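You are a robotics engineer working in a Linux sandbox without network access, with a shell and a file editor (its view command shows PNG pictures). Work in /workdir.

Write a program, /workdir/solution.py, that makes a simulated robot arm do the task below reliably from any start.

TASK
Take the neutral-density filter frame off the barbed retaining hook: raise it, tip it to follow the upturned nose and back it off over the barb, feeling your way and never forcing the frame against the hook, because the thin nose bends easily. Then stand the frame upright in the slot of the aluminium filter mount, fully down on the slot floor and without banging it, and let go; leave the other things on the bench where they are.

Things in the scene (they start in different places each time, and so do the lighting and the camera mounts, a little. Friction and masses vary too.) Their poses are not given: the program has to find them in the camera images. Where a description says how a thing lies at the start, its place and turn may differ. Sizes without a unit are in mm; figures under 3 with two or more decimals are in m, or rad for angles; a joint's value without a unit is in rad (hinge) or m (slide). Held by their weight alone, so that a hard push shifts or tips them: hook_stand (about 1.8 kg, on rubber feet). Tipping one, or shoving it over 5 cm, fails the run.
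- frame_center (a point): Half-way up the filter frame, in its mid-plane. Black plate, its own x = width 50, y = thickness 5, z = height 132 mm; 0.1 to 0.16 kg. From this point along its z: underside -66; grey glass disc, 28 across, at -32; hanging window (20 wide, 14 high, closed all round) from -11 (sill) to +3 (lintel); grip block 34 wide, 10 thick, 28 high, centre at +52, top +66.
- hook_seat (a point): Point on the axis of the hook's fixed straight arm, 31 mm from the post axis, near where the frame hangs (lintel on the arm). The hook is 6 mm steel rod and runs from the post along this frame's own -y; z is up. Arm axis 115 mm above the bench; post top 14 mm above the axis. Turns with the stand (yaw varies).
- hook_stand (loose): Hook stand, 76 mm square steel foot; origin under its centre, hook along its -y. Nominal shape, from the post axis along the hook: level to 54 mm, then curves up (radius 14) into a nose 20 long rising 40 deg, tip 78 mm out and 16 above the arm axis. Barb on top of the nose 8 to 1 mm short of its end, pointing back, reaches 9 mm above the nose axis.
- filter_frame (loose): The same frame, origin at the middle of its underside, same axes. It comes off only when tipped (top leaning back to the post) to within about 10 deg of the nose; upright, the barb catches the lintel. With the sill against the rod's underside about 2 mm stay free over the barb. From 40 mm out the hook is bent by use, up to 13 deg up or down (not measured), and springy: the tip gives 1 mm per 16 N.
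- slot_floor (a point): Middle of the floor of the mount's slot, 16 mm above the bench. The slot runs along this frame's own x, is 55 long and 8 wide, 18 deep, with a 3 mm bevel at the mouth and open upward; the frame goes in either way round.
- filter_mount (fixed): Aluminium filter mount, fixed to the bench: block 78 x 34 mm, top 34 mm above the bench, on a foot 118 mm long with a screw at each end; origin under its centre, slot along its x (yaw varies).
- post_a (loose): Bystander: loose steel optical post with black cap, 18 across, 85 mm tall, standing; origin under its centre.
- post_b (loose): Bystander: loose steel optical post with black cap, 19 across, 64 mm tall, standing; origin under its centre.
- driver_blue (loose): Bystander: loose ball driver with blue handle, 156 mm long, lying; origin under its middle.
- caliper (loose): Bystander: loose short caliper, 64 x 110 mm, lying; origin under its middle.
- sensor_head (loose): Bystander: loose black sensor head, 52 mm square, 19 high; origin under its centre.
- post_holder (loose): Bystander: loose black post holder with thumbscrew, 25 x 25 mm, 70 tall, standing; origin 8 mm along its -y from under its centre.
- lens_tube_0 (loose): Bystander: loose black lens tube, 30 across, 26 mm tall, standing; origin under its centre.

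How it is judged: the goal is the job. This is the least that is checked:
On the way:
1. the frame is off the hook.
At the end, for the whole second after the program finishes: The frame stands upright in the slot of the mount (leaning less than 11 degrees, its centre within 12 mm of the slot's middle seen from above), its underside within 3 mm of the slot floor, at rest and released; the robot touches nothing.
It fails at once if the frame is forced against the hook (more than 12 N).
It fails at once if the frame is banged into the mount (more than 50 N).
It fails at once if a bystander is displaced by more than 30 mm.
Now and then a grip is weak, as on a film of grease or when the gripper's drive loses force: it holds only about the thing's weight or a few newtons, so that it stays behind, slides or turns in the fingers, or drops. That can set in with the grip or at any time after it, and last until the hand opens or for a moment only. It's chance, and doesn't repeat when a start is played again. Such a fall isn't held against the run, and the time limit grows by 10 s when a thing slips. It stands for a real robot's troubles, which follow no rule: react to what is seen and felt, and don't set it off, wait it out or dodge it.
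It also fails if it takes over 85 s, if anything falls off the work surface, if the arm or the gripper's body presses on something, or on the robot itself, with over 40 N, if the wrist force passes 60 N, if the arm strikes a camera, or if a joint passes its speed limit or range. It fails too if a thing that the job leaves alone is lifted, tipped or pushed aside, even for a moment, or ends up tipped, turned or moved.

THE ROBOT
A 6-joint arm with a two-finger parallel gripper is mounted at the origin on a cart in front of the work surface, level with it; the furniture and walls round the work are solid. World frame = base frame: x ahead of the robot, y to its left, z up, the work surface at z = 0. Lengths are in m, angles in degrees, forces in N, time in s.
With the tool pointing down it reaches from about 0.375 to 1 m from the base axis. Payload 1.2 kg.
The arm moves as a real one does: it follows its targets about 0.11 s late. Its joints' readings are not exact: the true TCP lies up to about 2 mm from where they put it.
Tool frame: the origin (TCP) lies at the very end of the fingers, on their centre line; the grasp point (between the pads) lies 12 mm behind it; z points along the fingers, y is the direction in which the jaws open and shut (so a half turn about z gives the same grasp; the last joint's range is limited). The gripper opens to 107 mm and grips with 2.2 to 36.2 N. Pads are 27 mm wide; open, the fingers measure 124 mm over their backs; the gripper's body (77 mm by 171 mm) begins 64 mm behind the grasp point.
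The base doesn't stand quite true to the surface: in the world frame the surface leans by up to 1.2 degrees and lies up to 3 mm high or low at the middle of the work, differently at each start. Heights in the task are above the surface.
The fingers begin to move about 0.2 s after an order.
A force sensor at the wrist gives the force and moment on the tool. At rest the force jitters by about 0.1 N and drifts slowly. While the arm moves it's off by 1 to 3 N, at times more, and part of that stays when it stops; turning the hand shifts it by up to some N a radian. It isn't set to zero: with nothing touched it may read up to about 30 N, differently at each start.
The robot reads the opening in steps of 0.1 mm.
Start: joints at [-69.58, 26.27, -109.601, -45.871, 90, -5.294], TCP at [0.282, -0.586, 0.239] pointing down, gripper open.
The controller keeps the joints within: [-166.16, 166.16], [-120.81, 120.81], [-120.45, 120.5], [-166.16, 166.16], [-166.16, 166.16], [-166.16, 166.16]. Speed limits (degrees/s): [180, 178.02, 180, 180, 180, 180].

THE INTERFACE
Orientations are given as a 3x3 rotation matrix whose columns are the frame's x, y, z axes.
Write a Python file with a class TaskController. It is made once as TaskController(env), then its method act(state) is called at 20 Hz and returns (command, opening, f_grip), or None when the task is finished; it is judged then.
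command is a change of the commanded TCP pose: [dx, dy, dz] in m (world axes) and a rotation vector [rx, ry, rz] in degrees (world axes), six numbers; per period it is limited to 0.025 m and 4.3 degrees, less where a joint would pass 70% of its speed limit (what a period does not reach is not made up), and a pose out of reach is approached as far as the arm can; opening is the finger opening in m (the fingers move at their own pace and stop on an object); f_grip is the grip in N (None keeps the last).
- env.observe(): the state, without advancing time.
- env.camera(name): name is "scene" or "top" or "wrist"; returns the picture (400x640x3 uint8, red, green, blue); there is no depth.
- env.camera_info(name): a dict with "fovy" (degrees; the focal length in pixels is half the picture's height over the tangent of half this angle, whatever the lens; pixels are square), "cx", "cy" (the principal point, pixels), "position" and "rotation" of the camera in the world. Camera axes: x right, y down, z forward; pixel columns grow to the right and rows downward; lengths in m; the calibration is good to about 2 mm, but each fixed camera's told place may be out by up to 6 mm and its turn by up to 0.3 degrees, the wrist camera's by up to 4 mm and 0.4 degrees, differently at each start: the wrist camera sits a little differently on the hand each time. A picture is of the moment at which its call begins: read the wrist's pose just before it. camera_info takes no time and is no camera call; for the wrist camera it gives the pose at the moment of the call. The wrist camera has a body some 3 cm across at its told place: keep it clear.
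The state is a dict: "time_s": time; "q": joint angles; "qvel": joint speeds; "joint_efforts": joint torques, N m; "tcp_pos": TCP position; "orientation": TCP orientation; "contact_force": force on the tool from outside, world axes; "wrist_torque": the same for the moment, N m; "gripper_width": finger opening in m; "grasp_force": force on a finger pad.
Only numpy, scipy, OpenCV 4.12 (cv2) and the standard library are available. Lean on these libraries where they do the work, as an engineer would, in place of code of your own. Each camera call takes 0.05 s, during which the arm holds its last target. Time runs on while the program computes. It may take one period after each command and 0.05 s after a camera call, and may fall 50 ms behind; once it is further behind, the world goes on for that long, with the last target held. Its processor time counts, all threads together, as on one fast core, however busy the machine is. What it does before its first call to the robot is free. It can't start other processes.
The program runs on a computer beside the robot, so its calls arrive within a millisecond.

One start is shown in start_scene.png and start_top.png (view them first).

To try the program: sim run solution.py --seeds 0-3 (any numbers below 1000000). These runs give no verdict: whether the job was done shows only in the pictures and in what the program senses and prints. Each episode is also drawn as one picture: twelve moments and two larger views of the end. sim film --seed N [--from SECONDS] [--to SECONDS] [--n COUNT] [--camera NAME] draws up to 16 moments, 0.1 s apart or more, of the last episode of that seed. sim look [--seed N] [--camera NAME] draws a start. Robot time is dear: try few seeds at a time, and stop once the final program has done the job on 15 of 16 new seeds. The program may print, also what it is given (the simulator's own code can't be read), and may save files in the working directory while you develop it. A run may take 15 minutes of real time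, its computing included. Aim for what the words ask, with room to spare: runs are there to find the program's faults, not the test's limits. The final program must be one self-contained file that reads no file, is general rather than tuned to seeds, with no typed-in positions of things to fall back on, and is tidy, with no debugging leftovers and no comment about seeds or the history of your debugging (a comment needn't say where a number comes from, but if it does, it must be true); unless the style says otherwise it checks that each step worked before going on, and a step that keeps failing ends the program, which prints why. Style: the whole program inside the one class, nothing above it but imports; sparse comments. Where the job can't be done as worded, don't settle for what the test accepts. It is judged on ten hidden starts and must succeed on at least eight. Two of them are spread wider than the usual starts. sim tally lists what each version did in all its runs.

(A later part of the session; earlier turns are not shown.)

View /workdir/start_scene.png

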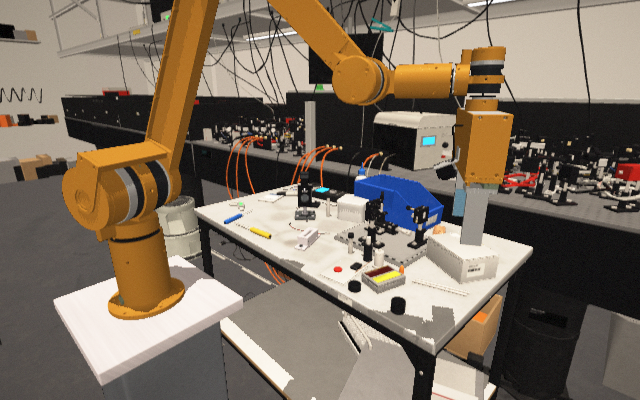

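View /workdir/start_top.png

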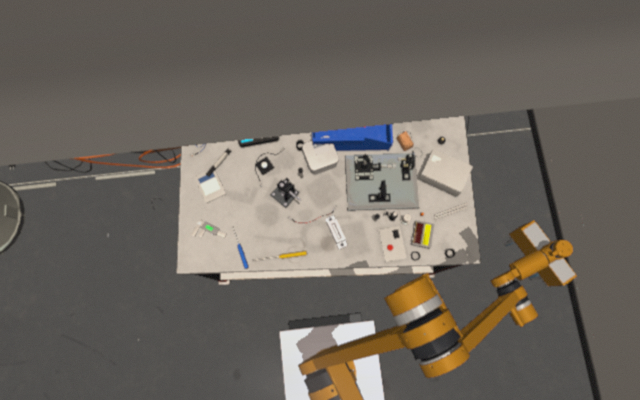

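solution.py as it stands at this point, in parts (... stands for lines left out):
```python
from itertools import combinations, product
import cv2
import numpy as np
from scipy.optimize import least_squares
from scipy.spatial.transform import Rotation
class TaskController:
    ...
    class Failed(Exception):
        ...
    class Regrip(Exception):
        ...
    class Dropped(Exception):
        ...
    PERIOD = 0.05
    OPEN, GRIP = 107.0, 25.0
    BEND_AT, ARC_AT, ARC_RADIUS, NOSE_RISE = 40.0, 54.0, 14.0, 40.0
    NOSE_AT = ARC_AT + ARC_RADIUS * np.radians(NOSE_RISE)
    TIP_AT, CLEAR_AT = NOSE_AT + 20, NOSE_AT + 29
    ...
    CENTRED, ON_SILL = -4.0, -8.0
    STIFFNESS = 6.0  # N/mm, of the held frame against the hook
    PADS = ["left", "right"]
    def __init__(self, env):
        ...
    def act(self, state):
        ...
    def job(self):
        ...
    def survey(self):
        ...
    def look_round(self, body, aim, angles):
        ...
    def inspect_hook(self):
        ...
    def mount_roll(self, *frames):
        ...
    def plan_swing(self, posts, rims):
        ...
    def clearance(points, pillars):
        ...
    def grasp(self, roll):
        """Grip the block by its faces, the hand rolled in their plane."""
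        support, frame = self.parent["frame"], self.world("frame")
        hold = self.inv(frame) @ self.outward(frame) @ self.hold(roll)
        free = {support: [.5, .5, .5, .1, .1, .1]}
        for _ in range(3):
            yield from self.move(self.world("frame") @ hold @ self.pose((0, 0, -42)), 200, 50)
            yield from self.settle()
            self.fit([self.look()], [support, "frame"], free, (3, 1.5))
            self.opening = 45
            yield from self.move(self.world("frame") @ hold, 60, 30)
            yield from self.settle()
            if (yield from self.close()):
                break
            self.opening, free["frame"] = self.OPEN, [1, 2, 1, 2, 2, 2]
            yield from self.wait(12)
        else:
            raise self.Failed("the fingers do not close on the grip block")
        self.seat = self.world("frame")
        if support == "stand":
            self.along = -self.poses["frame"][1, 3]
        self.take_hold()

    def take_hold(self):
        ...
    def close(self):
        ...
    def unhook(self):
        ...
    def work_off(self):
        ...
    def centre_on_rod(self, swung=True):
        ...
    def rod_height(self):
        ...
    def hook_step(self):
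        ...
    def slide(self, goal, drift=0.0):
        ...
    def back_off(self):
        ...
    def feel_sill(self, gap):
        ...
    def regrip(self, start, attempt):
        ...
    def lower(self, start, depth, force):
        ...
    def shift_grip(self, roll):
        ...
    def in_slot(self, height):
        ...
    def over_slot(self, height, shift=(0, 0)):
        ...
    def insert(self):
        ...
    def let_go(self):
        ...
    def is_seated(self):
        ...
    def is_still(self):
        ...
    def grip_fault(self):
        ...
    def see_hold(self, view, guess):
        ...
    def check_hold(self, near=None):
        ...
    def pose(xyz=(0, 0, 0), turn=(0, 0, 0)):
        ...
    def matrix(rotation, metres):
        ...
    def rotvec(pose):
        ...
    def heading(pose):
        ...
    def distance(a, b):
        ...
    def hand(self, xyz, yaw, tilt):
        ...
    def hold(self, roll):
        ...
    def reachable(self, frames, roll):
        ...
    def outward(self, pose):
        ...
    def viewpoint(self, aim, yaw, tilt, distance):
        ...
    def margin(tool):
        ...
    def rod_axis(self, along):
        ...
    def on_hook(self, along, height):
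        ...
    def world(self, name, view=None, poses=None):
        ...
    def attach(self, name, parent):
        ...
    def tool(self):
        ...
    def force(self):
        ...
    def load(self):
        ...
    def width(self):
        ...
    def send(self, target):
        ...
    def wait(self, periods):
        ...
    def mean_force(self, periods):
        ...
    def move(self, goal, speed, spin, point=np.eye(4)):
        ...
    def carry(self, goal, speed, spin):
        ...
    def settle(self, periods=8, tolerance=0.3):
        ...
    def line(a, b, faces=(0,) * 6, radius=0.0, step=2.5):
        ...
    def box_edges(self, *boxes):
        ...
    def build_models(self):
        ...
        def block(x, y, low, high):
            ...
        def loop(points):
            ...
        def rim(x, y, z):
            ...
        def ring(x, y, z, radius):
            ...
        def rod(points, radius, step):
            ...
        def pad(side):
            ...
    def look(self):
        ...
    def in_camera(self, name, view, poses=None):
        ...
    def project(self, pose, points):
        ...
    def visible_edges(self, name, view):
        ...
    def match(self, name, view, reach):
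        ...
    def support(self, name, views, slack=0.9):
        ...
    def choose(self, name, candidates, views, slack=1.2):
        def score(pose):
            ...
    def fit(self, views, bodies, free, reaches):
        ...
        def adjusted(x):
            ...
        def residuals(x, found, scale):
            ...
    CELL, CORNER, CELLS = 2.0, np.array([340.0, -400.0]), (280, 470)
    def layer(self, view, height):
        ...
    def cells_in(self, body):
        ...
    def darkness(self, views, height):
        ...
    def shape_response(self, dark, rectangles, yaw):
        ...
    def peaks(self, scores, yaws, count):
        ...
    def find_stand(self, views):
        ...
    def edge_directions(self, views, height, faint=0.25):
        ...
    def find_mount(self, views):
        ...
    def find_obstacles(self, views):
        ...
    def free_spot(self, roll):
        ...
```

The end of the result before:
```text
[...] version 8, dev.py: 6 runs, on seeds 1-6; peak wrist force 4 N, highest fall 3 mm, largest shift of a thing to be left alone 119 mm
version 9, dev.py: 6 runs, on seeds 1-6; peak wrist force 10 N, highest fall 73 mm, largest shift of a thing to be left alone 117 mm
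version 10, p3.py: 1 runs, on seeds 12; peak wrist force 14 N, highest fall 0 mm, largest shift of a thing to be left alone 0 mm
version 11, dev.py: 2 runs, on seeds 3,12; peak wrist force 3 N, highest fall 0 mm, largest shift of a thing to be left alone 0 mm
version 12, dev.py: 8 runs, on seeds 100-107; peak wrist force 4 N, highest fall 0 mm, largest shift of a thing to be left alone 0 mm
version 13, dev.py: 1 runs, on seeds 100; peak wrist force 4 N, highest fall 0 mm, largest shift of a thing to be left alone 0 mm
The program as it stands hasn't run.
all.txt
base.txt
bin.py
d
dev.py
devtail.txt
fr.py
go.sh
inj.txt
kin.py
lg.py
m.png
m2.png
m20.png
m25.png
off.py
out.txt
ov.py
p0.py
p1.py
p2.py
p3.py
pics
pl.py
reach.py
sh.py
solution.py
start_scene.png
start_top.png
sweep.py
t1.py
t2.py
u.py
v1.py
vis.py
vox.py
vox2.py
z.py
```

```bash
cd /workdir && sed -n 315,600p solution.py
```

```bash
cd /workdir && sed -n 600,825p solution.py
```

```text
        for step in (1, 0.5, 0.5, 0.5, 0.5, 0, 0, 0, 0, 0, 0):
            self.along = max(self.along - step, 26)
            yield self.hook_step()

    def feel_sill(self, gap):
        """Raise the frame until its sill touches the rod's underside, then leave gap there."""
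        if abs(self.height - self.CENTRED) > 1:
            yield from self.centre_on_rod()
        self.zero = yield from self.mean_force(5)
        presses = [0.0]
        while np.mean(presses[-2:]) < 1.0:
            if self.height < self.ON_SILL - 4:
                raise self.Regrip("the sill was not felt to touch the rod")
            self.height -= self.PERIOD * (3 if self.height > self.ON_SILL + 3 else 1.5)
            yield self.hook_step()
            presses.append(-self.load()[2])
        self.height = self.rod_height() + presses[-1] / self.STIFFNESS + gap
        for _ in range(10):
            yield self.hook_step()

    def regrip(self, start, attempt):
        """Rest the frame where it hung, then open the fingers only briefly: it balances finely there."""
        yield from self.wait(3)
        self.check_hold()
        if self.along > start + 1:
            self.zero = yield from self.mean_force(2)
            if not (yield from self.slide(start, drift=0.06)):
                yield from self.centre_on_rod()
                self.zero = yield from self.mean_force(2)
                if not (yield from self.slide(start, drift=0.06)):
                    raise self.Failed("the frame cannot be brought back along the hook")
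            yield from self.wait(3)
            self.check_hold()
        if self.distance(self.world("frame"), self.seat) > 2:
            yield from self.centre_on_rod(swung=False)
            self.check_hold()
            yield from self.carry(self.seat @ self.pose((0, 0, 1.5)), 7, 10)
            yield from self.wait(3)
            yield from self.lower(self.seat @ self.pose((0, 0, 1.5)), 2.5, 0.7)
        self.opening = 14 + 8 * attempt
        yield from self.wait(1 + attempt)
        if not (yield from self.close()):
            raise self.Failed("the fingers do not close on the grip block")
        self.check_hold()

    def lower(self, start, depth, force):
        """Let the frame down slowly from start until it bears on something; False if it does not."""
        self.zero = yield from self.mean_force(2)
        for drop in np.arange(0, depth, 3 * self.PERIOD):
            yield self.send(start @ self.pose((0, 0, -drop)) @ self.inv(self.poses["frame"]))
            if self.load()[2] > force:
                return True
        return False

    # ----------------------------------------------------------- at the mount

    def shift_grip(self, roll):
        """Stand the frame on the bench, loosely between the fingers, and roll the hand for the mount."""
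        spot, frame = self.free_spot(roll), self.world("frame")
        side = self.inv(frame) @ self.outward(frame)
        yield from self.carry(spot @ self.pose((0, 0, 150)) @ side, 180, 45)
        yield from self.settle(4, 4)
        self.check_hold()
        start = spot @ self.pose((0, 0, 5)) @ side
        yield from self.carry(start, 130, 30)
        yield from self.settle(6, 1)
        if not (yield from self.lower(start, 12, 1.5)):
            raise self.Failed("the bench was not felt under the frame")
        self.holding, self.opening = False, 18
        self.attach("frame", None)
        yield from self.wait(7)
        pads = self.pose((0, 0, -12))
        yield from self.move(self.world("frame") @ side @ self.hold(self.slot_roll) @ pads, 30, 30, pads)
        yield from self.settle(6, 0.5)
        if not (yield from self.close()):
            raise self.Failed("the fingers do not close on the grip block")
        self.take_hold()
        yield from self.carry(self.world("frame") @ self.pose((0, 0, 8)), 15, 10)
        self.check_hold()
        yield from self.carry(self.world("frame") @ self.pose((0, 0, 145)), 160, 30)

    def in_slot(self, height):
        """Frame pose upright over the slot, its underside at height above the bench."""
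        return self.outward(self.poses["mount"]) @ self.pose((0, 0, 66 + height))

    def over_slot(self, height, shift=(0, 0)):
        pose = self.in_slot(height) @ self.pose((*shift, 0))
        frame = self.world("frame")
        return pose if pose[:3, 0] @ frame[:3, 0] > 0 else pose @ self.pose(turn=(0, 0, 180))

    def insert(self):
        if self.world("frame")[2, 3] > 160:
            yield from self.carry(self.over_slot(148), 200, 45)
            yield from self.settle(4, 4)
            self.check_hold()
        # Aim the frame as the camera sees it at the slot as the camera sees it.
        bias = self.inv(self.in_slot(0)) @ self.tool() @ (self.seen_hold - self.poses["frame"]) @ [0, 0, -66, 1]
        shift = np.array([0, -np.clip(bias[1], -0.8, 0.8)])
        for _ in range(4):
            yield from self.carry(self.over_slot(48, shift), 110, 30)
            yield from self.settle(6, 0.5)
            self.check_hold("mount")
            yield from self.carry(self.over_slot(39, shift), 25, 15)
            yield from self.wait(4)
            self.zero = yield from self.mean_force(3)
            self.check_hold()
            height = 39
            while height > 11 and (load := self.force() - self.zero)[2] < 2.5:
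                sideways = (load @ self.in_slot(0)[:3, :3])[:2]
                shift += 0.03 * (sideways - np.clip(sideways, -1, 1))
                height -= self.PERIOD * (8 if height > 20 else 3)
                yield self.send(self.over_slot(height, shift) @ self.inv(self.poses["frame"]))
            if height < 19.5:
                break
            before = self.poses["frame"]
            self.check_hold()
            if (self.inv(self.poses["mount"]) @ self.world("frame"))[2, 3] < 66 + 19:
                break
            print("The frame stopped short of the slot floor; lifting it to try again")
            if self.distance(before, self.poses["frame"]) < 1:
                sideways = (load @ self.in_slot(0)[:3, :3])[:2]
                shift += 1.5 * sideways / max(np.linalg.norm(sideways), 0.5)
        else:
            raise self.Failed("the frame does not go down into the slot")
        yield from self.wait(3)
        for _ in range(25):
            if self.load()[2] < 2.2:
                break
            yield self.send(self.pose((0, 0, 0.06)) @ self.target)

    def let_go(self):
        self.holding, self.along = False, None
        self.attach("frame", "mount")
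        # Barely open at first, so that the pads steady the frame on its narrow edge.
        for opening, periods in (11, 10), (13, 6), (60, 10):
            self.opening = opening
            yield from self.wait(periods)
        yield from self.move(self.pose((0, 0, 25)) @ self.target @ self.pose((0, 0, -50)), 100, 30)
        self.opening = self.OPEN
        yield from self.wait(8)

    def is_seated(self):
        """True if the released frame stands upright on the slot floor, False if it is otherwise in the slot."""
        guesses = [self.pose((0, 0, z), (lean, 0, 0)) @ self.pose((0, 0, 66))
                   for z in (16, 31) for lean in range(-12, 13, 2)]
        views = [self.look()]
        for closer in False, True:
            if closer:
                yield from self.move(self.pose((0, 0, 40)) @ self.target, 150, 30)
                views = yield from self.look_round("mount", (0, 0, 100), [(-25, 30, 300), (0, 22, 290)])
            self.choose("frame", guesses, views, 3)
            free = {"frame": [1, 1, .5, 4, 1, 2], "mount": [.5, .5, .5, 0, 0, 0]}
            seen = self.fit(views, ["frame", "mount"], free, (6, 3, 1.5))["frame"] > 0.45
            frame = self.poses["frame"]
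            underside = (frame @ [0, 0, -66, 1])[:3]
            down = underside[2] < 19 and np.linalg.norm(underside[:2]) < 6
            if seen and down and frame[2, 2] > np.cos(np.radians(8)) and (yield from self.is_still()):
                return True
        if not seen:
            raise self.Failed("the frame is not in the slot; it has fallen")
        return False

    def is_still(self):
        """Whether the frame keeps its lean over a few pictures."""
        leans = []
        for _ in range(3):
            self.fit([self.look()], ["frame"], {"frame": [0, .3, 0, 2, 0, 0]}, (5, 2, 1.5))
            leans.append(self.rotvec(self.poses["frame"])[0])
            yield from self.wait(3)
        return np.ptp(leans) < 0.5

    # ------------------------------------------------------ watching the grip

    def grip_fault(self):
        if self.holding and self.width() < 4:
            self.holding = False
            return self.Dropped()
        weak = self.state["grasp_force"] < 0.6 * self.GRIP or not 8 < self.width() < 12
        self.weak_periods = self.weak_periods + 1 if weak else 0
        if self.guard_grip and self.weak_periods > 12 and self.along < self.TIP_AT:
            return self.Regrip("the fingers have lost their force")
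        return None

    def see_hold(self, view, guess):
        """The frame's pose in the hand as the picture shows it."""
        kept, self.poses["frame"] = self.poses["frame"], guess
        free = {"frame": [2, .15, 2, .15, 2, .15]}
        seen = self.fit([view], ["frame"], free, (4, 2, 1.5))["frame"]
        if seen < 0.65:
            block = guess @ self.pose((0, 0, 52))
            slid = [block @ self.pose((0, 0, z), (0, a, 0)) @ self.pose((0, 0, -52))
                    for z in range(-24, 13, 4) for a in range(-24, 25, 6)]
            self.choose("frame", [self.poses["frame"]] + slid, [view], 2)
            seen = self.fit([view], ["frame"], free, (6, 3, 1.5))["frame"]
        hold, self.poses["frame"] = self.poses["frame"], kept
        return hold if seen > 0.4 else guess

    def check_hold(self, near=None):
        """Allow for any slip in the fingers and return its size; refresh the pose of the body near."""
        view = self.look()
        hold = self.see_hold(view, self.seen_hold)
        slip = self.distance(hold, self.seen_hold)
        if slip > 1.2:
            print(f"The frame has moved {slip:.1f} mm in the fingers")
            self.poses["frame"] = hold @ self.inv(self.seen_hold) @ self.poses["frame"]
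            self.seen_hold = hold
            if self.along is not None:
                self.height = self.rod_height()
        if near:
            bodies = [near, "nose"] if near == "stand" else [near]
            self.fit([view], bodies, {near: [.4, .4, .4, .05, .05, .1]}, (3, 1.5))
        return slip

    # --------------------------------------------------------------- geometry

    inv = staticmethod(np.linalg.inv)

    @staticmethod
    def pose(xyz=(0, 0, 0), turn=(0, 0, 0)):
        pose = np.eye(4)
        pose[:3, :3] = cv2.Rodrigues(np.radians(turn, dtype=float))[0]
        pose[:3, 3] = xyz
        return pose

    @staticmethod
    def matrix(rotation, metres):
        return np.vstack([np.c_[rotation, 1000 * np.asarray(metres)], [0, 0, 0, 1]])

    @staticmethod
    def rotvec(pose):
        return Rotation.from_matrix(pose[:3, :3]).as_rotvec(degrees=True)

    @staticmethod
    def heading(pose):
        return np.degrees(np.arctan2(pose[1, 0], pose[0, 0]))

    @staticmethod
    def distance(a, b):
        """How far apart two poses of the frame put its window or its underside."""
        return np.linalg.norm((a - b) @ [[0, 0], [0, 0], [-4, -66], [1, 1]], axis=0).max()

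    def hand(self, xyz, yaw, tilt):
        """Tool pointing down, then leant by tilt towards its camera side."""
        return self.pose(xyz, (0, 0, yaw)) @ self.pose(turn=(0, tilt, 0)) @ self.pose(turn=(180, 0, 0))

    def hold(self, roll):
        """Tool pose in the frame's axes, the middle of the pads on the middle of the block."""
        return self.hand((0, 0, 52), 0, roll) @ self.pose((0, 0, 12))

    def reachable(self, frames, roll):
        hold = self.hold(roll)
        return all(self.margin(frame @ hold) > 2 for frame in frames)

    def outward(self, pose):
        """The pose or its half turn about z, whichever has x pointing away from the robot."""
        return pose if pose[:2, 0] @ pose[:2, 3] > 0 else pose @ self.pose(turn=(0, 0, 180))

    def viewpoint(self, aim, yaw, tilt, distance):
        """Tool pose that shows aim above and between the fingers, from the nearest angle within reach."""
        sight = (self.poses["camera"] @ [0.05 * distance, -0.08 * distance, distance, 1])[:3]
        angles = product(range(-40, 41, 10), range(tilt % 4 + 4, 61, 4))
        for turn, lean in sorted(angles, key=lambda a: abs(a[0]) + abs(a[1] - tilt)):
            tool = self.hand(aim, yaw + turn, lean) @ self.pose(-sight)
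            if self.margin(tool) > 2:
                return tool
        raise self.Failed("no viewpoint within reach")

    @staticmethod
    def margin(tool):
        """Degrees left to the elbow's limit, or to a stretched arm, at a tool pose."""
        upper, fore, link, flange, offset, shoulder = 518.4, 379.2, 153.8, 217.8, 60.0, 263.6
        x, y, z = tool[:3, 3] - flange * tool[:3, 2]
        base = np.arctan2(y, x) - np.arcsin(offset / np.hypot(x, y))
        radial = np.array([np.cos(base), np.sin(base)])
        pitch = np.arctan2(-tool[2, 2], tool[:2, 2] @ radial)
        span = np.hypot(radial @ (x, y) - link * np.sin(pitch), z - shoulder - link * np.cos(pitch))
        elbow = np.degrees(np.arccos(np.clip((span ** 2 - upper ** 2 - fore ** 2) / (2 * upper * fore), -1, 1)))
        return min(120.4 - elbow, elbow - 15)

    def rod_axis(self, along):
        """Point and slope of the unbent hook, from where the bend starts, at a length along the rod."""
        slope = np.clip((along - self.ARC_AT) / self.ARC_RADIUS, 0, np.radians(self.NOSE_RISE))
        nose = max(along - self.NOSE_AT, 0)
        out = min(along, self.ARC_AT) - self.BEND_AT + self.ARC_RADIUS * np.sin(slope) + nose * np.cos(slope)
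        return np.array([0, -out, self.ARC_RADIUS * (1 - np.cos(slope)) + nose * np.sin(slope)]), np.degrees(slope)
```

```text

    def on_hook(self, along, height):
        """Frame pose square to the rod (corners eased), with the rod's axis at height in the frame.

        A swung frame is also tipped early and set aside on the rod, which both raise its low edge.
        """
        bend = -self.rotvec(self.poses["nose"])[0]
        point = self.rod_axis(along)[0]
        point = (self.poses["nose"] @ np.r_[point, 1])[:3] if along > self.BEND_AT else (0, -along, 115)
        near = along + np.linspace(-4.5, 4.5, 19)
        slope = np.clip(np.degrees((near - self.ARC_AT) / self.ARC_RADIUS), 0, self.NOSE_RISE).mean()
        slope += min(0.45 * abs(self.swing), 26) * (1 - slope / self.NOSE_RISE) * np.clip((along - 35) / 14, 0, 1)
        slope += bend * np.clip((along - self.BEND_AT + 4) / 12, 0, 1)
        aside = 3 * np.sin(np.radians(self.swing)) + self.aside
        return (self.poses["stand"] @ self.pose(point, (-slope, 0, 0)) @ self.pose(turn=(0, self.swing, 0))
                @ self.pose((-aside, 0, -height)))

    def world(self, name, view=None, poses=None):
        if name is None:
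            return np.eye(4)
        if name == "tool":
            return view["tool"] if view else self.tool()
        if name in self.PADS:
            pad = view["tool"].copy()
            pad[:3, 3] += pad[:3, 1] * view["width"] * (0.5 if name == "left" else -0.5)
            return pad
        return self.world(self.parent.get(name), view, poses) @ (poses or self.poses)[name]

    def attach(self, name, parent):
        self.poses[name] = self.inv(self.world(parent)) @ self.world(name)
        self.parent[name] = parent

    # ----------------------------------------------------------------- motion

    def tool(self):
        return self.matrix(self.state["orientation"], self.state["tcp_pos"])

    def force(self):
        return np.array(self.state["contact_force"], float)

    def load(self):
        """Force since the last zero, in the frame's axes."""
        return (self.force() - self.zero) @ self.world("frame")[:3, :3]

    def width(self):
        return 1000 * self.state["gripper_width"]

    def send(self, target):
        self.target = target
        goal = self.pose(self.trim) @ target
        command = np.r_[(goal[:3, 3] - self.sent[:3, 3]) / 1000, self.rotvec(goal @ self.inv(self.sent))]
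        self.sent = goal
        return command

    def wait(self, periods):
        for _ in range(periods):
            yield self.send(self.target)

    def mean_force(self, periods):
        readings = []
        for command in self.wait(periods):
            yield command
            readings.append(self.force())
        return np.mean(readings, axis=0)

    def move(self, goal, speed, spin, point=np.eye(4)):
        """Eased straight move of a point on the tool to goal, at the given mean speeds."""
        start = self.target @ point
        shift, turn = goal[:3, 3] - start[:3, 3], self.rotvec(self.inv(start) @ goal)
        periods = int(max(np.linalg.norm(shift) / speed, np.linalg.norm(turn) / spin, 0.3) / self.PERIOD) + 1
        for u in np.linspace(0, 1, periods + 1)[1:]:
            u = u * u * (3 - 2 * u)
            yield self.send(self.pose(u * shift) @ start @ self.pose(turn=u * turn) @ self.inv(point))

    def carry(self, goal, speed, spin):
        yield from self.move(goal, speed, spin, self.poses["frame"])

    def settle(self, periods=8, tolerance=0.3):
        """Wait for the arm to stop, and trim away what it still lacks of its target."""
        yield from self.wait(periods)
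        goal, tool = self.target, self.tool()
        if np.linalg.norm((goal - tool)[:3, 3]) > 6 or np.linalg.norm(self.rotvec(goal @ self.inv(tool))) > 1.2:
            # Motion refused by the controller is not made up, so start again from where the arm is.
            yield from self.wait(6)
            self.target = self.tool()
            self.sent = self.pose(self.trim) @ self.target
            yield from self.move(goal, 100, 30)
            yield from self.wait(8)
        for _ in range(2):
            error = self.target[:3, 3] - self.tool()[:3, 3]
            if np.linalg.norm(error) < tolerance:
                break
            if np.linalg.norm(error) > 8:
                raise self.Failed("the arm does not reach its target")
            self.trim += 0.8 * error
            yield from self.wait(6)

    # ------------------------------------------------------------ edge models

    @staticmethod
    def line(a, b, faces=(0,) * 6, radius=0.0, step=2.5):
        """Edge samples, one per row: point, tangent, both faces' normals, signed rod radius."""
        a, b = np.array(a, float), np.array(b, float)
        length = np.linalg.norm(b - a)
        count = max(int(length / step), 1)
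        u = (np.arange(count)[:, None] + 0.5) / count
        return np.c_[a + u * (b - a), np.tile(np.r_[(b - a) / length, faces, radius], (count, 1))]

    def box_edges(self, *boxes):
        edges, axes = [], np.eye(3)
        for box, (i, j), (m, n) in product(boxes, combinations(range(3), 2), product((0, 1), repeat=2)):
            ends = np.array(box, float)
            ends[:, i], ends[:, j] = box[m][i], box[n][j]
            inset = axes[3 - i - j]
            faces = np.r_[(2 * m - 1) * axes[i], (2 * n - 1) * axes[j]]
            edges.append(self.line(ends[0] + inset, ends[1] - inset, faces))
        return np.vstack(edges)

    def build_models(self):
        """Per body: edge samples, boxes that hide what is behind them, and the kind of edge to seek."""
        def block(x, y, low, high):
            return (-x, -y, low), (x, y, high)

        def loop(points):
            return np.vstack([self.line(a, b) for a, b in zip(points, np.roll(points, -1, 0))])

        def rim(x, y, z):
            return loop([(x, y, z), (-x, y, z), (-x, -y, z), (x, -y, z)])

        def ring(x, y, z, radius):
            a = np.arange(12) * np.pi / 6
            return loop(np.c_[np.cos(a), np.sin(a), 0 * a] * radius / np.cos(np.pi / 12) + (x, y, z))

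        def rod(points, radius, step):
            return np.vstack([self.line(a, b, radius=r, step=step)
                              for a, b in zip(points, points[1:]) for r in (-radius, radius)])

        def pad(side):
            rubber, finger = sorted((0.2 * side, 2.8 * side)), sorted((0.2 * side, 14 * side))
            outline = self.box_edges(((-13.4, rubber[0], -48.6), (13.4, rubber[1], -2.2)))
            return outline, [((-15, finger[0], -80), (15, finger[1], 0))], "blue"

        frame = [block(25, 2.45, -66, 16), block(13.2, 2.45, 16, 38), block(17, 4.8, 38, 65.8)]
        foot = block(38, 38, 2, 8)
        stand = [self.box_edges(foot), rod([(0, 0, 18), (0, 0, 100)], 6.3, 2.5), ring(0, 0, 129, 6.3),
                 rod([(0, -22, 115), (0, -self.BEND_AT, 115)], 3, 1.5)]
        stand += [ring(x, y, 13.5, 4.7) for x, y in product((-28, 28), repeat=2)]
        lengths = [self.BEND_AT + 1, *np.linspace(self.ARC_AT, self.NOSE_AT, 4), self.NOSE_AT + 19]
        plinth = block(59, 16, 0, 6)
        mount = [self.box_edges(block(39, 17, 0, 34), plinth), rim(30.5, 7, 34), rim(27.5, 4, 31),
                 ring(-49, 0, 13.4, 4.2), ring(49, 0, 13.4, 4.2)]
        walls = [((-39, 7, 0), (39, 17, 34)), ((-39, -17, 0), (39, -7, 34)),
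                 ((30.5, -17, 0), (39, 17, 34)), ((-39, -17, 0), (-30.5, 17, 34))]
        return {
            "frame": (self.box_edges(*frame), frame, "dark"),
            "stand": (np.vstack(stand), [foot, block(15, 15, 104, 126), block(4.4, 4.4, 8, 104)], "any"),
            "nose": (rod([self.rod_axis(s)[0] for s in lengths], 3, 1.0), [], "any"),
            "mount": (np.vstack(mount), [block(39, 17, 0, 30), plinth] + walls, "any"),
            "left": pad(1),
            "right": pad(-1),
        }

    # ----------------------------------------------------------- model fitting

    def look(self):
        self.state = self.env.observe()
        view = {"tool": self.tool(), "width": self.width()}
        view["image"] = cv2.GaussianBlur(self.env.camera("wrist").astype(np.float32), (0, 0), 0.6)
        return view

    def in_camera(self, name, view, poses=None):
        return self.inv(self.world("camera", view, poses)) @ self.world(name, view, poses)

    def project(self, pose, points):
        seen = points @ pose[:3, :3].T + pose[:3, 3]
        depth = np.maximum(seen[:, 2], 1)
        return seen[:, :2] / depth[:, None] * self.focal + self.centre, depth

    def visible_edges(self, name, view):
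        """The body's edge samples in sight, their pixels and their normals in the picture."""
        edges, _, kind = self.models[name]
        pose = self.in_camera(name, view)
        eye = self.inv(pose)[:3, 3]
        first, second = (((eye - edges[:, :3]) * edges[:, i:i + 3]).sum(1) for i in (6, 9))
        edges = edges[(first >= 0) | (second >= 0) if kind == "any" else first * second < 0]
        points, out, radius = edges[:, :3], edges[:, 6:9] + edges[:, 9:12], edges[:, 12]
        pixels, depth = self.project(pose, points)
        tangent = self.project(pose, points + edges[:, 3:6])[0] - pixels
        length = np.linalg.norm(tangent, axis=1) + 1e-9
        normals = tangent[:, ::-1] * [1, -1] / length[:, None]
        normals[((self.project(pose, points + out)[0] - pixels) * normals).sum(1) < -1e-9] *= -1
        pixels += normals * (radius * self.focal / depth)[:, None]
        keep = (pixels > 6).all(1) & (pixels < (633, 393)).all(1) & (depth > 30) & (length * depth > self.focal / 4)
        body = self.world(name, view)
        for other in (*self.poses, *self.PADS):
            boxes = self.models[other][1] if other in self.models else []
            if not boxes or (other == name and kind == "blue"):
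                continue
            relative = self.inv(self.world(other, view)) @ body
            origin = relative[:3, :3] @ eye + relative[:3, 3]
            rays = (points + 0.3 * out - eye) @ relative[:3, :3].T + 1e-12
            slabs = (np.array(boxes, float)[:, :, None] - origin) / rays
            enter, leave = slabs.min(1).max(2), slabs.max(1).min(2)
            limit = np.inf if other == name and kind == "dark" else 0.999 - 1.5 * abs(radius) / depth
            keep &= ~((0 < enter) & (enter < leave) & (enter < limit)).any(0)
        return edges[keep], pixels[keep], normals[keep]

    def match(self, name, view, reach):
        """Picture edges found within about reach pixels of the body's, each with a weight."""
        edges, pixels, normals = self.visible_edges(name, view)
        if not len(edges):
            return None
        kind = self.models[name][2]
        offsets = np.arange(-2 * reach - 1, 2 * reach + 1.1, 0.5)
        scan = pixels[:, None] + offsets[:, None] * normals[:, None]
        sideways = (normals[:, ::-1] * [1.5, -1.5])[:, None]
        colour = np.mean([cv2.remap(view["image"], (scan + k * sideways).astype(np.float32), None, cv2.INTER_LINEAR,
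                                    borderMode=cv2.BORDER_REPLICATE) for k in (-1, 0, 1)], axis=0)
        step = colour[:, 2:] - colour[:, :-2]
        if kind == "blue":
            slope = 1.5 * np.maximum(step[..., 0] - step[..., 2], 0)
        elif kind == "dark":
            slope = np.maximum(step.mean(2), 0)
        else:
            slope = np.sqrt((step ** 2).mean(2) + 2 * step.var(2))
        before, here, after = slope[:, :-2], slope[:, 1:-1], slope[:, 2:]
```

```bash
cd /workdir && sed -i 's/self.pose((0, 0, -42)), 200, 50)/self.pose((0, 0, -42)), 200, 40)/' solution.py && grep -n "0, -42" solution.py && sim run solution.py --seeds 200-203; sim tally | tail -2
```

```text
185:            yield from self.move(self.world("frame") @ hold @ self.pose((0, 0, -42)), 200, 40)
seed 200: ran (48.88 s, 3.73 s of it while the program computed)
  peaks (forces smoothed over 0.04 s; joint_speed as a share of its limit): {'wrist_N': 3.82, 'joint_speed': 0.42}
seed 201: ran (46.76 s, 3.31 s of it while the program computed)
  peaks (forces smoothed over 0.04 s; joint_speed as a share of its limit): {'wrist_N': 5.87, 'joint_speed': 0.36}
seed 202: ran (45.11 s, 3.26 s of it while the program computed)
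  peaks (forces smoothed over 0.04 s; joint_speed as a share of its limit): {'wrist_N': 4.75, 'joint_speed': 0.45}
seed 203: ran (46.87 s, 3.17 s of it while the program computed)
  peaks (forces smoothed over 0.04 s; joint_speed as a share of its limit): {'wrist_N': 3.36, 'joint_speed': 0.49}
seed 200 drawn, picture: /workdir/pics/film_49_200.png
seed 201 drawn, picture: /workdir/pics/film_49_201.png
seed 202 drawn, picture: /workdir/pics/film_49_202.png
seed 203 drawn, picture: /workdir/pics/film_49_203.png
4 run
version 13, dev.py: 1 runs, on seeds 100; peak wrist force 4 N, highest fall 0 mm, largest shift of a thing to be left alone 0 mm
version 14, solution.py as it stands: 4 runs, on seeds 200-203; peak wrist force 6 N, highest fall 0 mm, largest shift of a thing to be left alone 0 mm
```

View /workdir/pics/film_49_201.png

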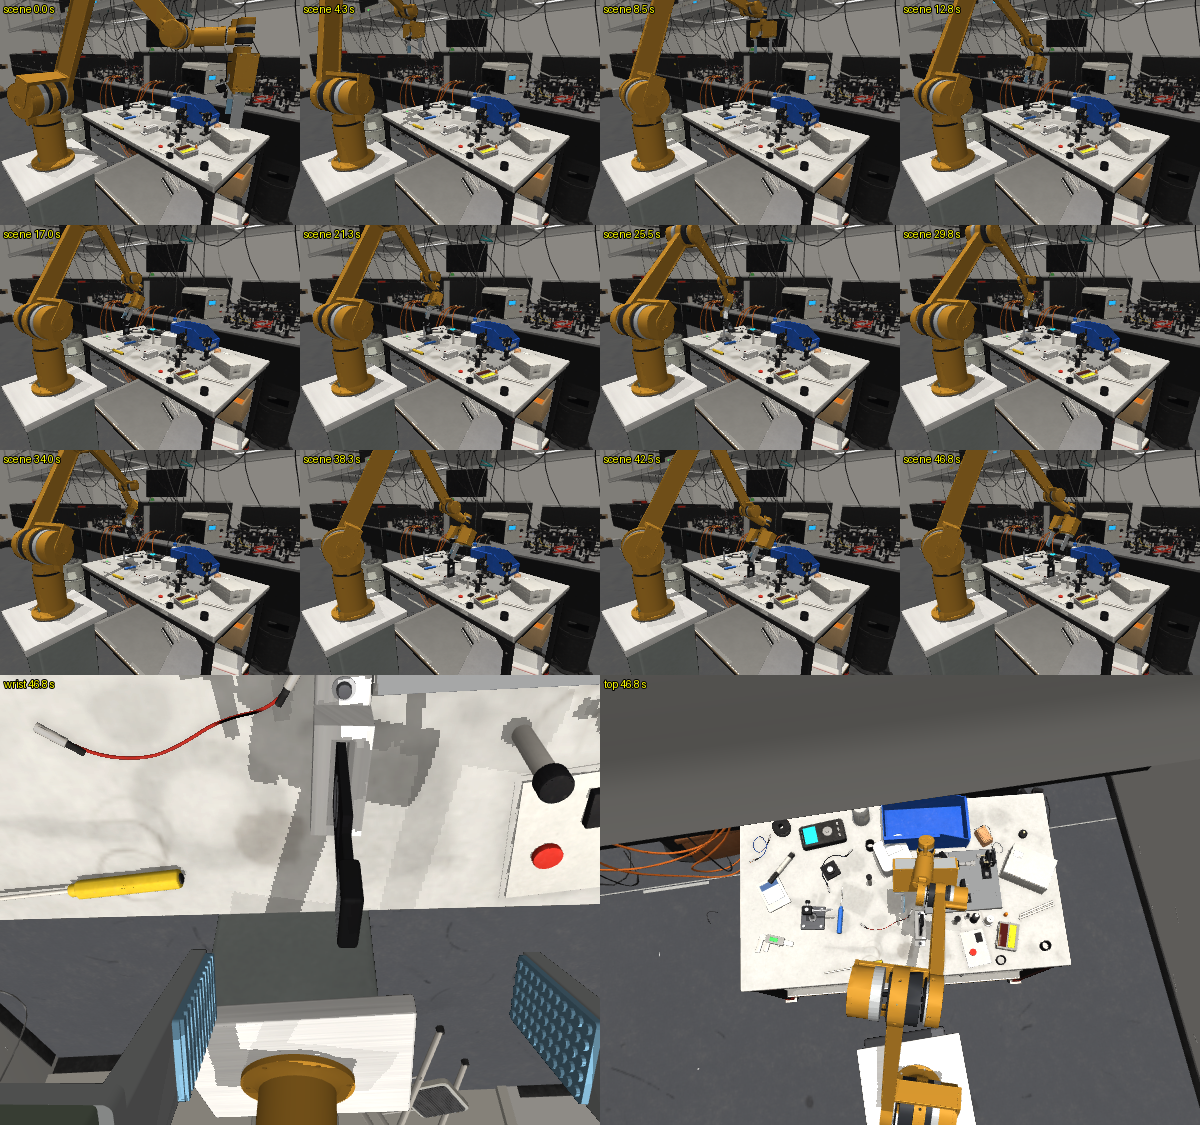

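```bash
cd /workdir && sim run solution.py --seeds 204-207 | grep -v drawn; sim tally | tail -1
```

```text
seed 204: ran (45.41 s, 3.26 s of it while the program computed)
  peaks (forces smoothed over 0.04 s; joint_speed as a share of its limit): {'wrist_N': 4.84, 'joint_speed': 0.41}
seed 205: ran (45.27 s, 3.22 s of it while the program computed)
  peaks (forces smoothed over 0.04 s; joint_speed as a share of its limit): {'wrist_N': 4.15, 'joint_speed': 0.43}
seed 206: ran (46.58 s, 3.38 s of it while the program computed)
  peaks (forces smoothed over 0.04 s; joint_speed as a share of its limit): {'wrist_N': 5.7, 'joint_speed': 0.37}
seed 207: ran (44.82 s, 3.37 s of it while the program computed)
  peaks (forces smoothed over 0.04 s; joint_speed as a share of its limit): {'wrist_N': 5.45, 'joint_speed': 0.35}
4 run
version 14, solution.py as it stands: 8 runs, on seeds 200-207; peak wrist force 6 N, highest fall 0 mm, largest shift of a thing to be left alone 0 mm
```

```bash
cd /workdir && sim run solution.py --seeds 208-211 | grep -v drawn; sim tally | tail -1
```

```text
seed 208: ran (45.07 s, 3.52 s of it while the program computed)
  peaks (forces smoothed over 0.04 s; joint_speed as a share of its limit): {'wrist_N': 4.45, 'joint_speed': 0.37}
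seed 209: ran (46.19 s, 3.44 s of it while the program computed)
  peaks (forces smoothed over 0.04 s; joint_speed as a share of its limit): {'wrist_N': 5.78, 'joint_speed': 0.34}
seed 210: ran (50.15 s, 3.6 s of it while the program computed)
  peaks (forces smoothed over 0.04 s; joint_speed as a share of its limit): {'wrist_N': 5.93, 'joint_speed': 0.41}
  printed:
    The frame has moved 2.1 mm in the fingers
seed 211: ran (46.39 s, 3.49 s of it while the program computed)
  peaks (forces smoothed over 0.04 s; joint_speed as a share of its limit): {'wrist_N': 3.27, 'joint_speed': 0.43}
4 run
version 14, solution.py as it stands: 12 runs, on seeds 200-211; peak wrist force 6 N, highest fall 0 mm, largest shift of a thing to be left alone 0 mm
```

```bash
cd /workdir && sim run solution.py --seeds 212-215 | grep -v drawn; sim tally | tail -1; ls pics | grep -E '_2[01][0-9]\.png'
```

```text
seed 212: ran (58.47 s, 3.62 s of it while the program computed)
  peaks (forces smoothed over 0.04 s; joint_speed as a share of its limit): {'wrist_N': 4.47, 'joint_speed': 0.37}
seed 213: ran (47.81 s, 3.51 s of it while the program computed)
  peaks (forces smoothed over 0.04 s; joint_speed as a share of its limit): {'wrist_N': 4.83, 'joint_speed': 0.38}
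seed 214: ran (46.85 s, 3.25 s of it while the program computed)
  peaks (forces smoothed over 0.04 s; joint_speed as a share of its limit): {'wrist_N': 6.25, 'joint_speed': 0.51}
seed 215: ran (44.73 s, 3.23 s of it while the program computed)
  peaks (forces smoothed over 0.04 s; joint_speed as a share of its limit): {'wrist_N': 5.42, 'joint_speed': 0.39}
4 run
version 14, solution.py as it stands: 16 runs, on seeds 200-215; peak wrist force 6 N, highest fall 0 mm, largest shift of a thing to be left alone 0 mm
film_49_200.png
film_49_201.png
film_49_202.png
film_49_203.png
film_53_204.png
film_53_205.png
film_53_206.png
film_53_207.png
film_57_208.png
film_57_209.png
film_57_210.png
film_57_211.png
film_61_212.png
film_61_213.png
film_61_214.png
film_61_215.png
```

```bash
cd /workdir && python3 -c "
import cv2,glob,numpy as np
fs=sorted(glob.glob('pics/film_*_2[01][0-9].png'),key=lambda f:f[-7:])
T=[]
for f in fs:
    i=cv2.imread(f)[675:1125,120:520].copy();cv2.putText(i,f[-7:-4],(5,440),0,1,(0,0,255),2);T.append(i)
cv2.imwrite('m.png',np.vstack([np.hstack(T[k:k+4]) for k in range(0,16,4)]))
"; grep -nE "print|open\(|seed" solution.py; head -8 solution.py
```

View /workdir/m.png

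View /workdir/pics/film_61_212.png

```text
66:            print(f"Stopped: {why}")
86:                print("The frame has left the fingers")
90:            print("The frame is in the slot but not seated; taking it again")
233:                print(f"Gripping again: {why}")
268:            print("Held up at the barb; backing off to feel for the rod again")
433:            print("The frame stopped short of the slot floor; lifting it to try again")
518:            print(f"The frame has moved {slip:.1f} mm in the fingers")
from itertools import combinations, product

import cv2
import numpy as np
from scipy.optimize import least_squares
from scipy.spatial.transform import Rotation
```

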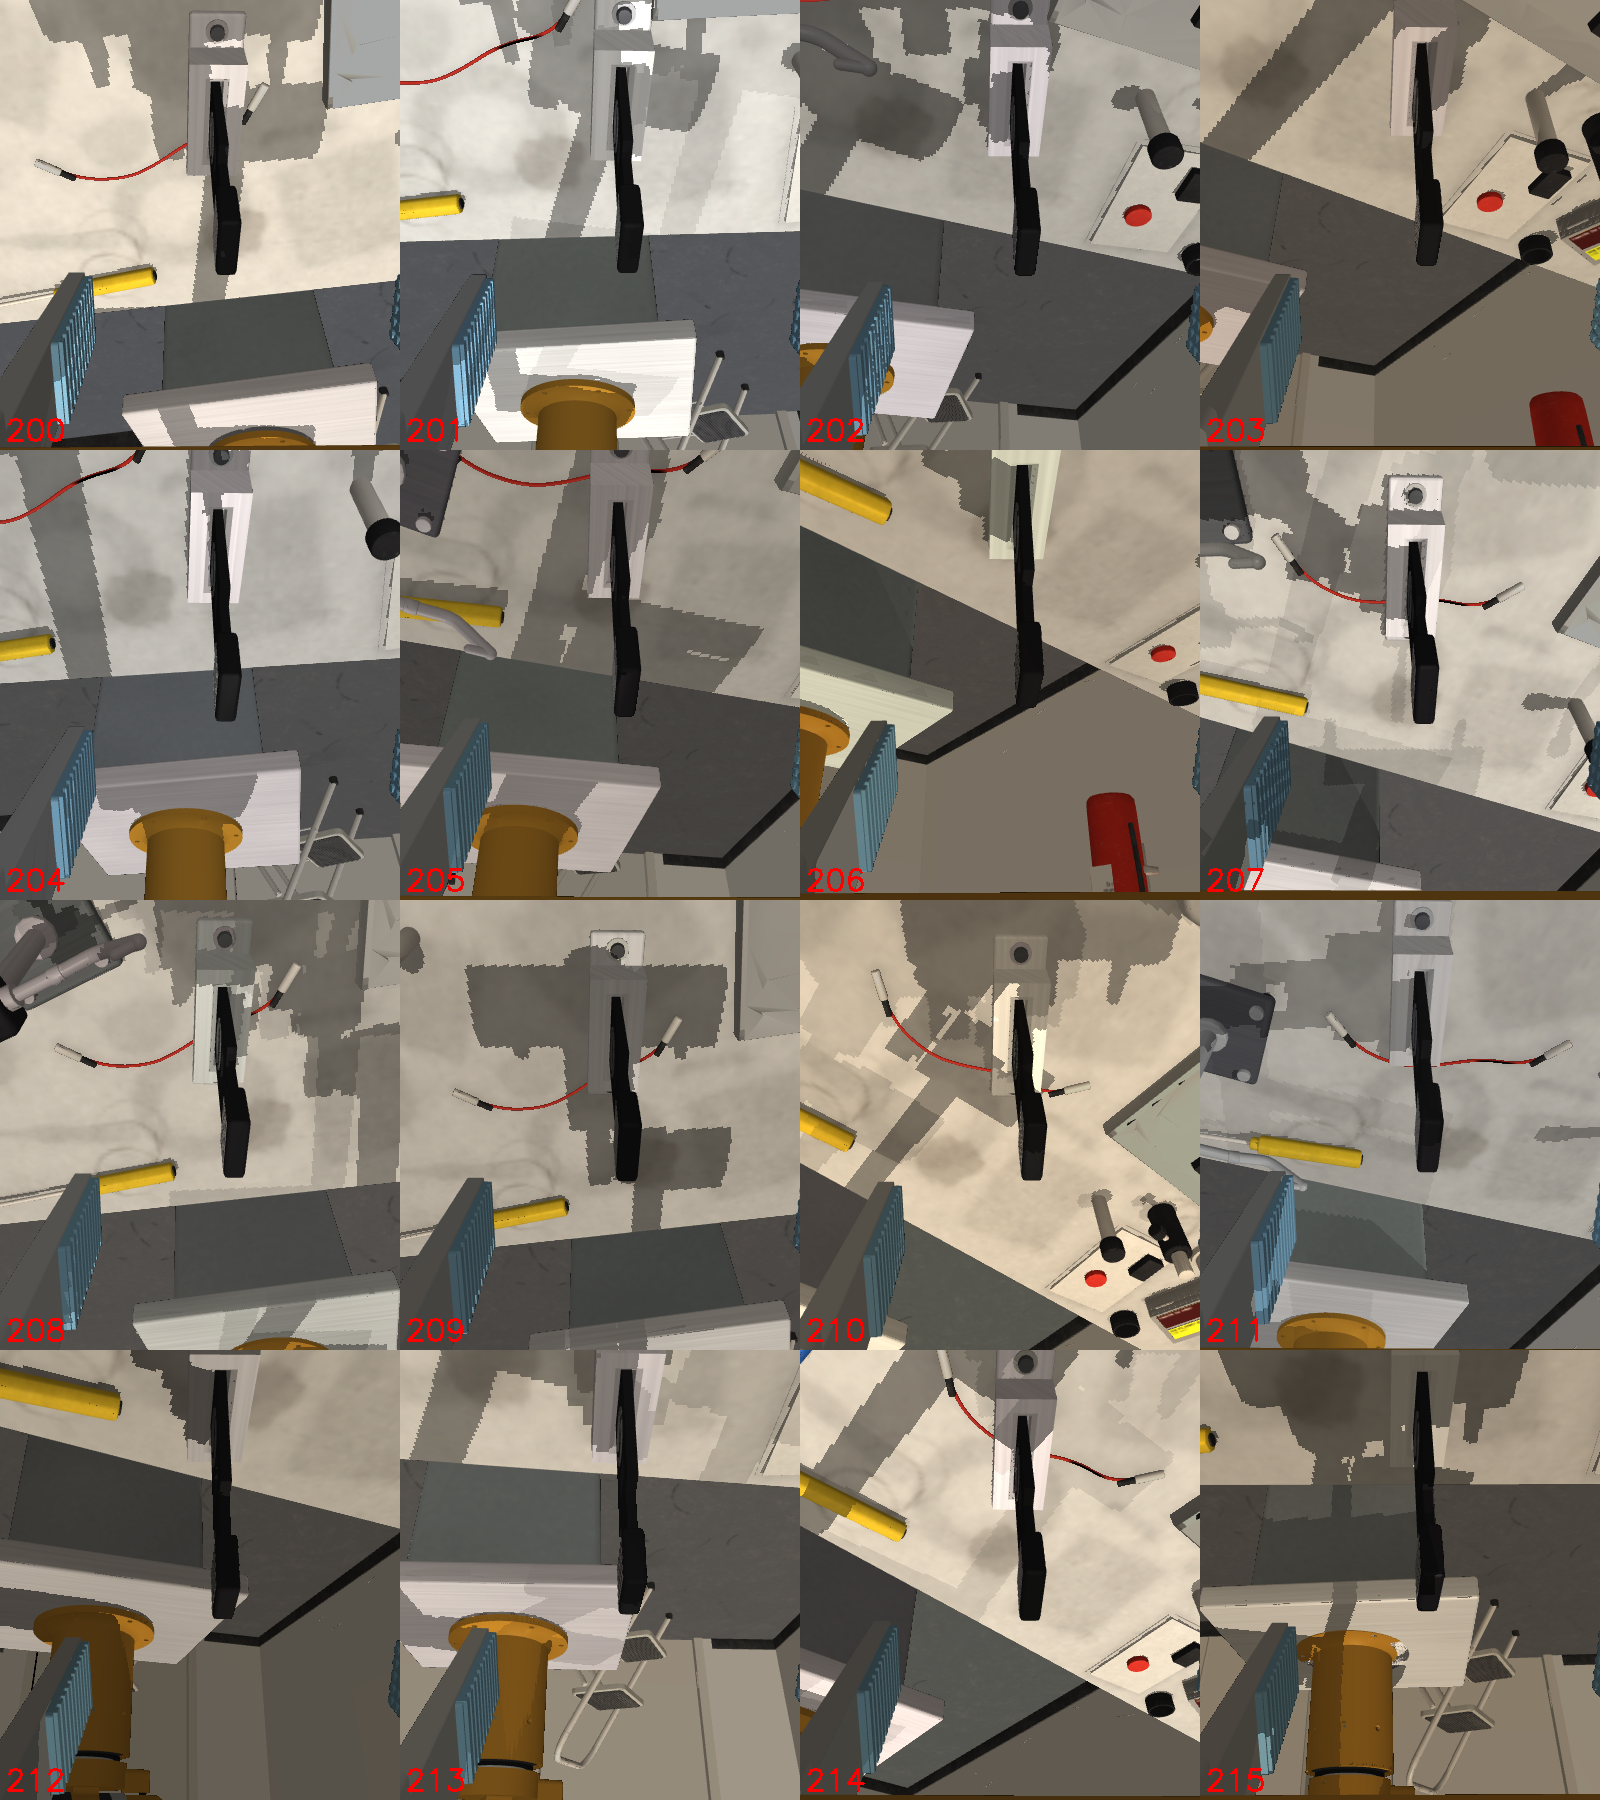

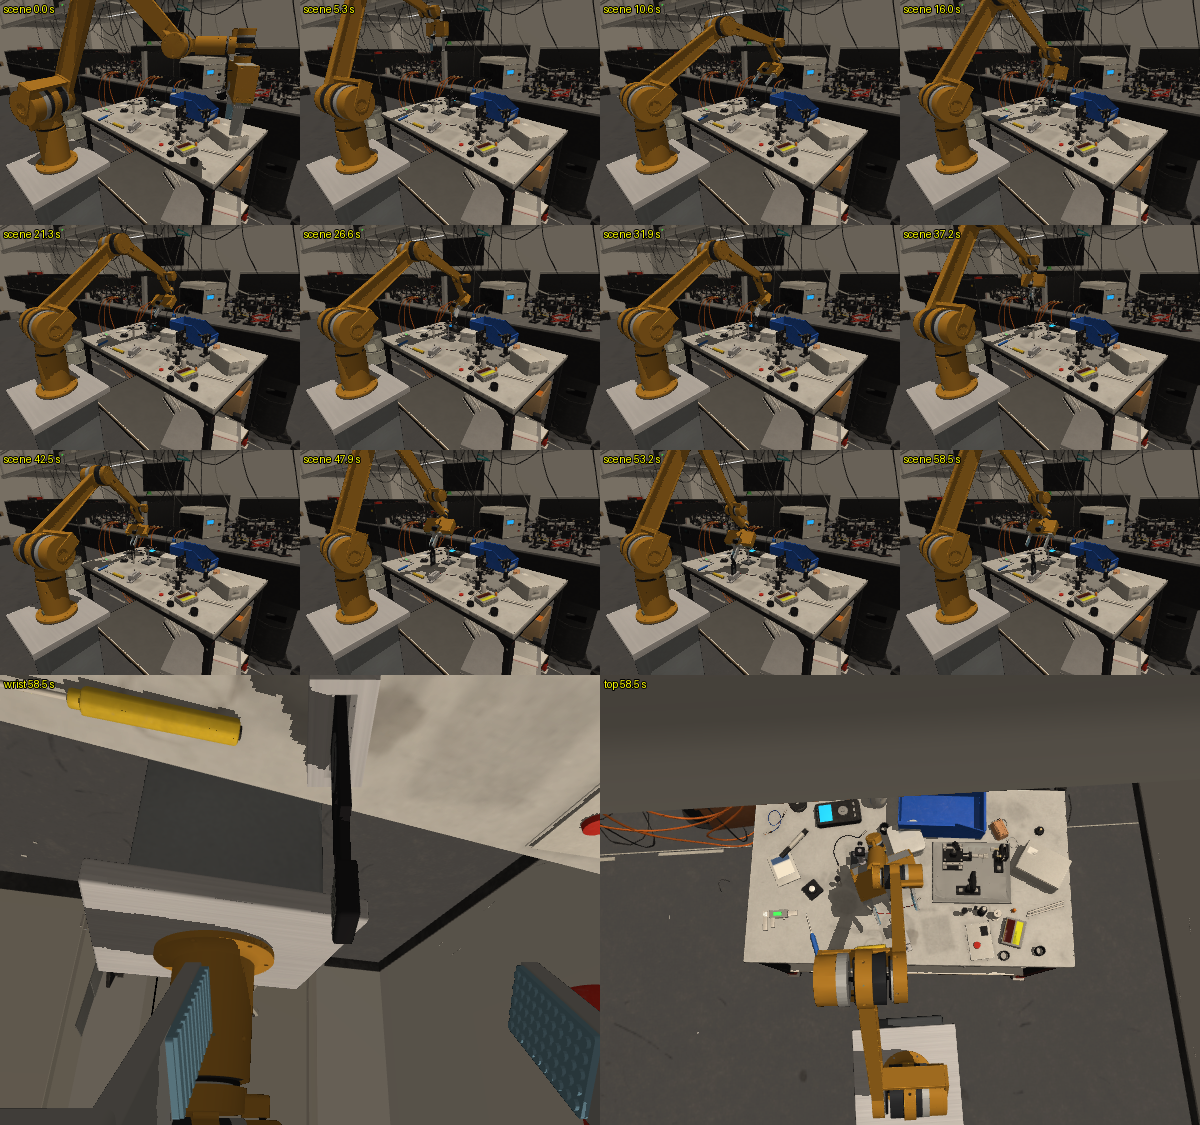

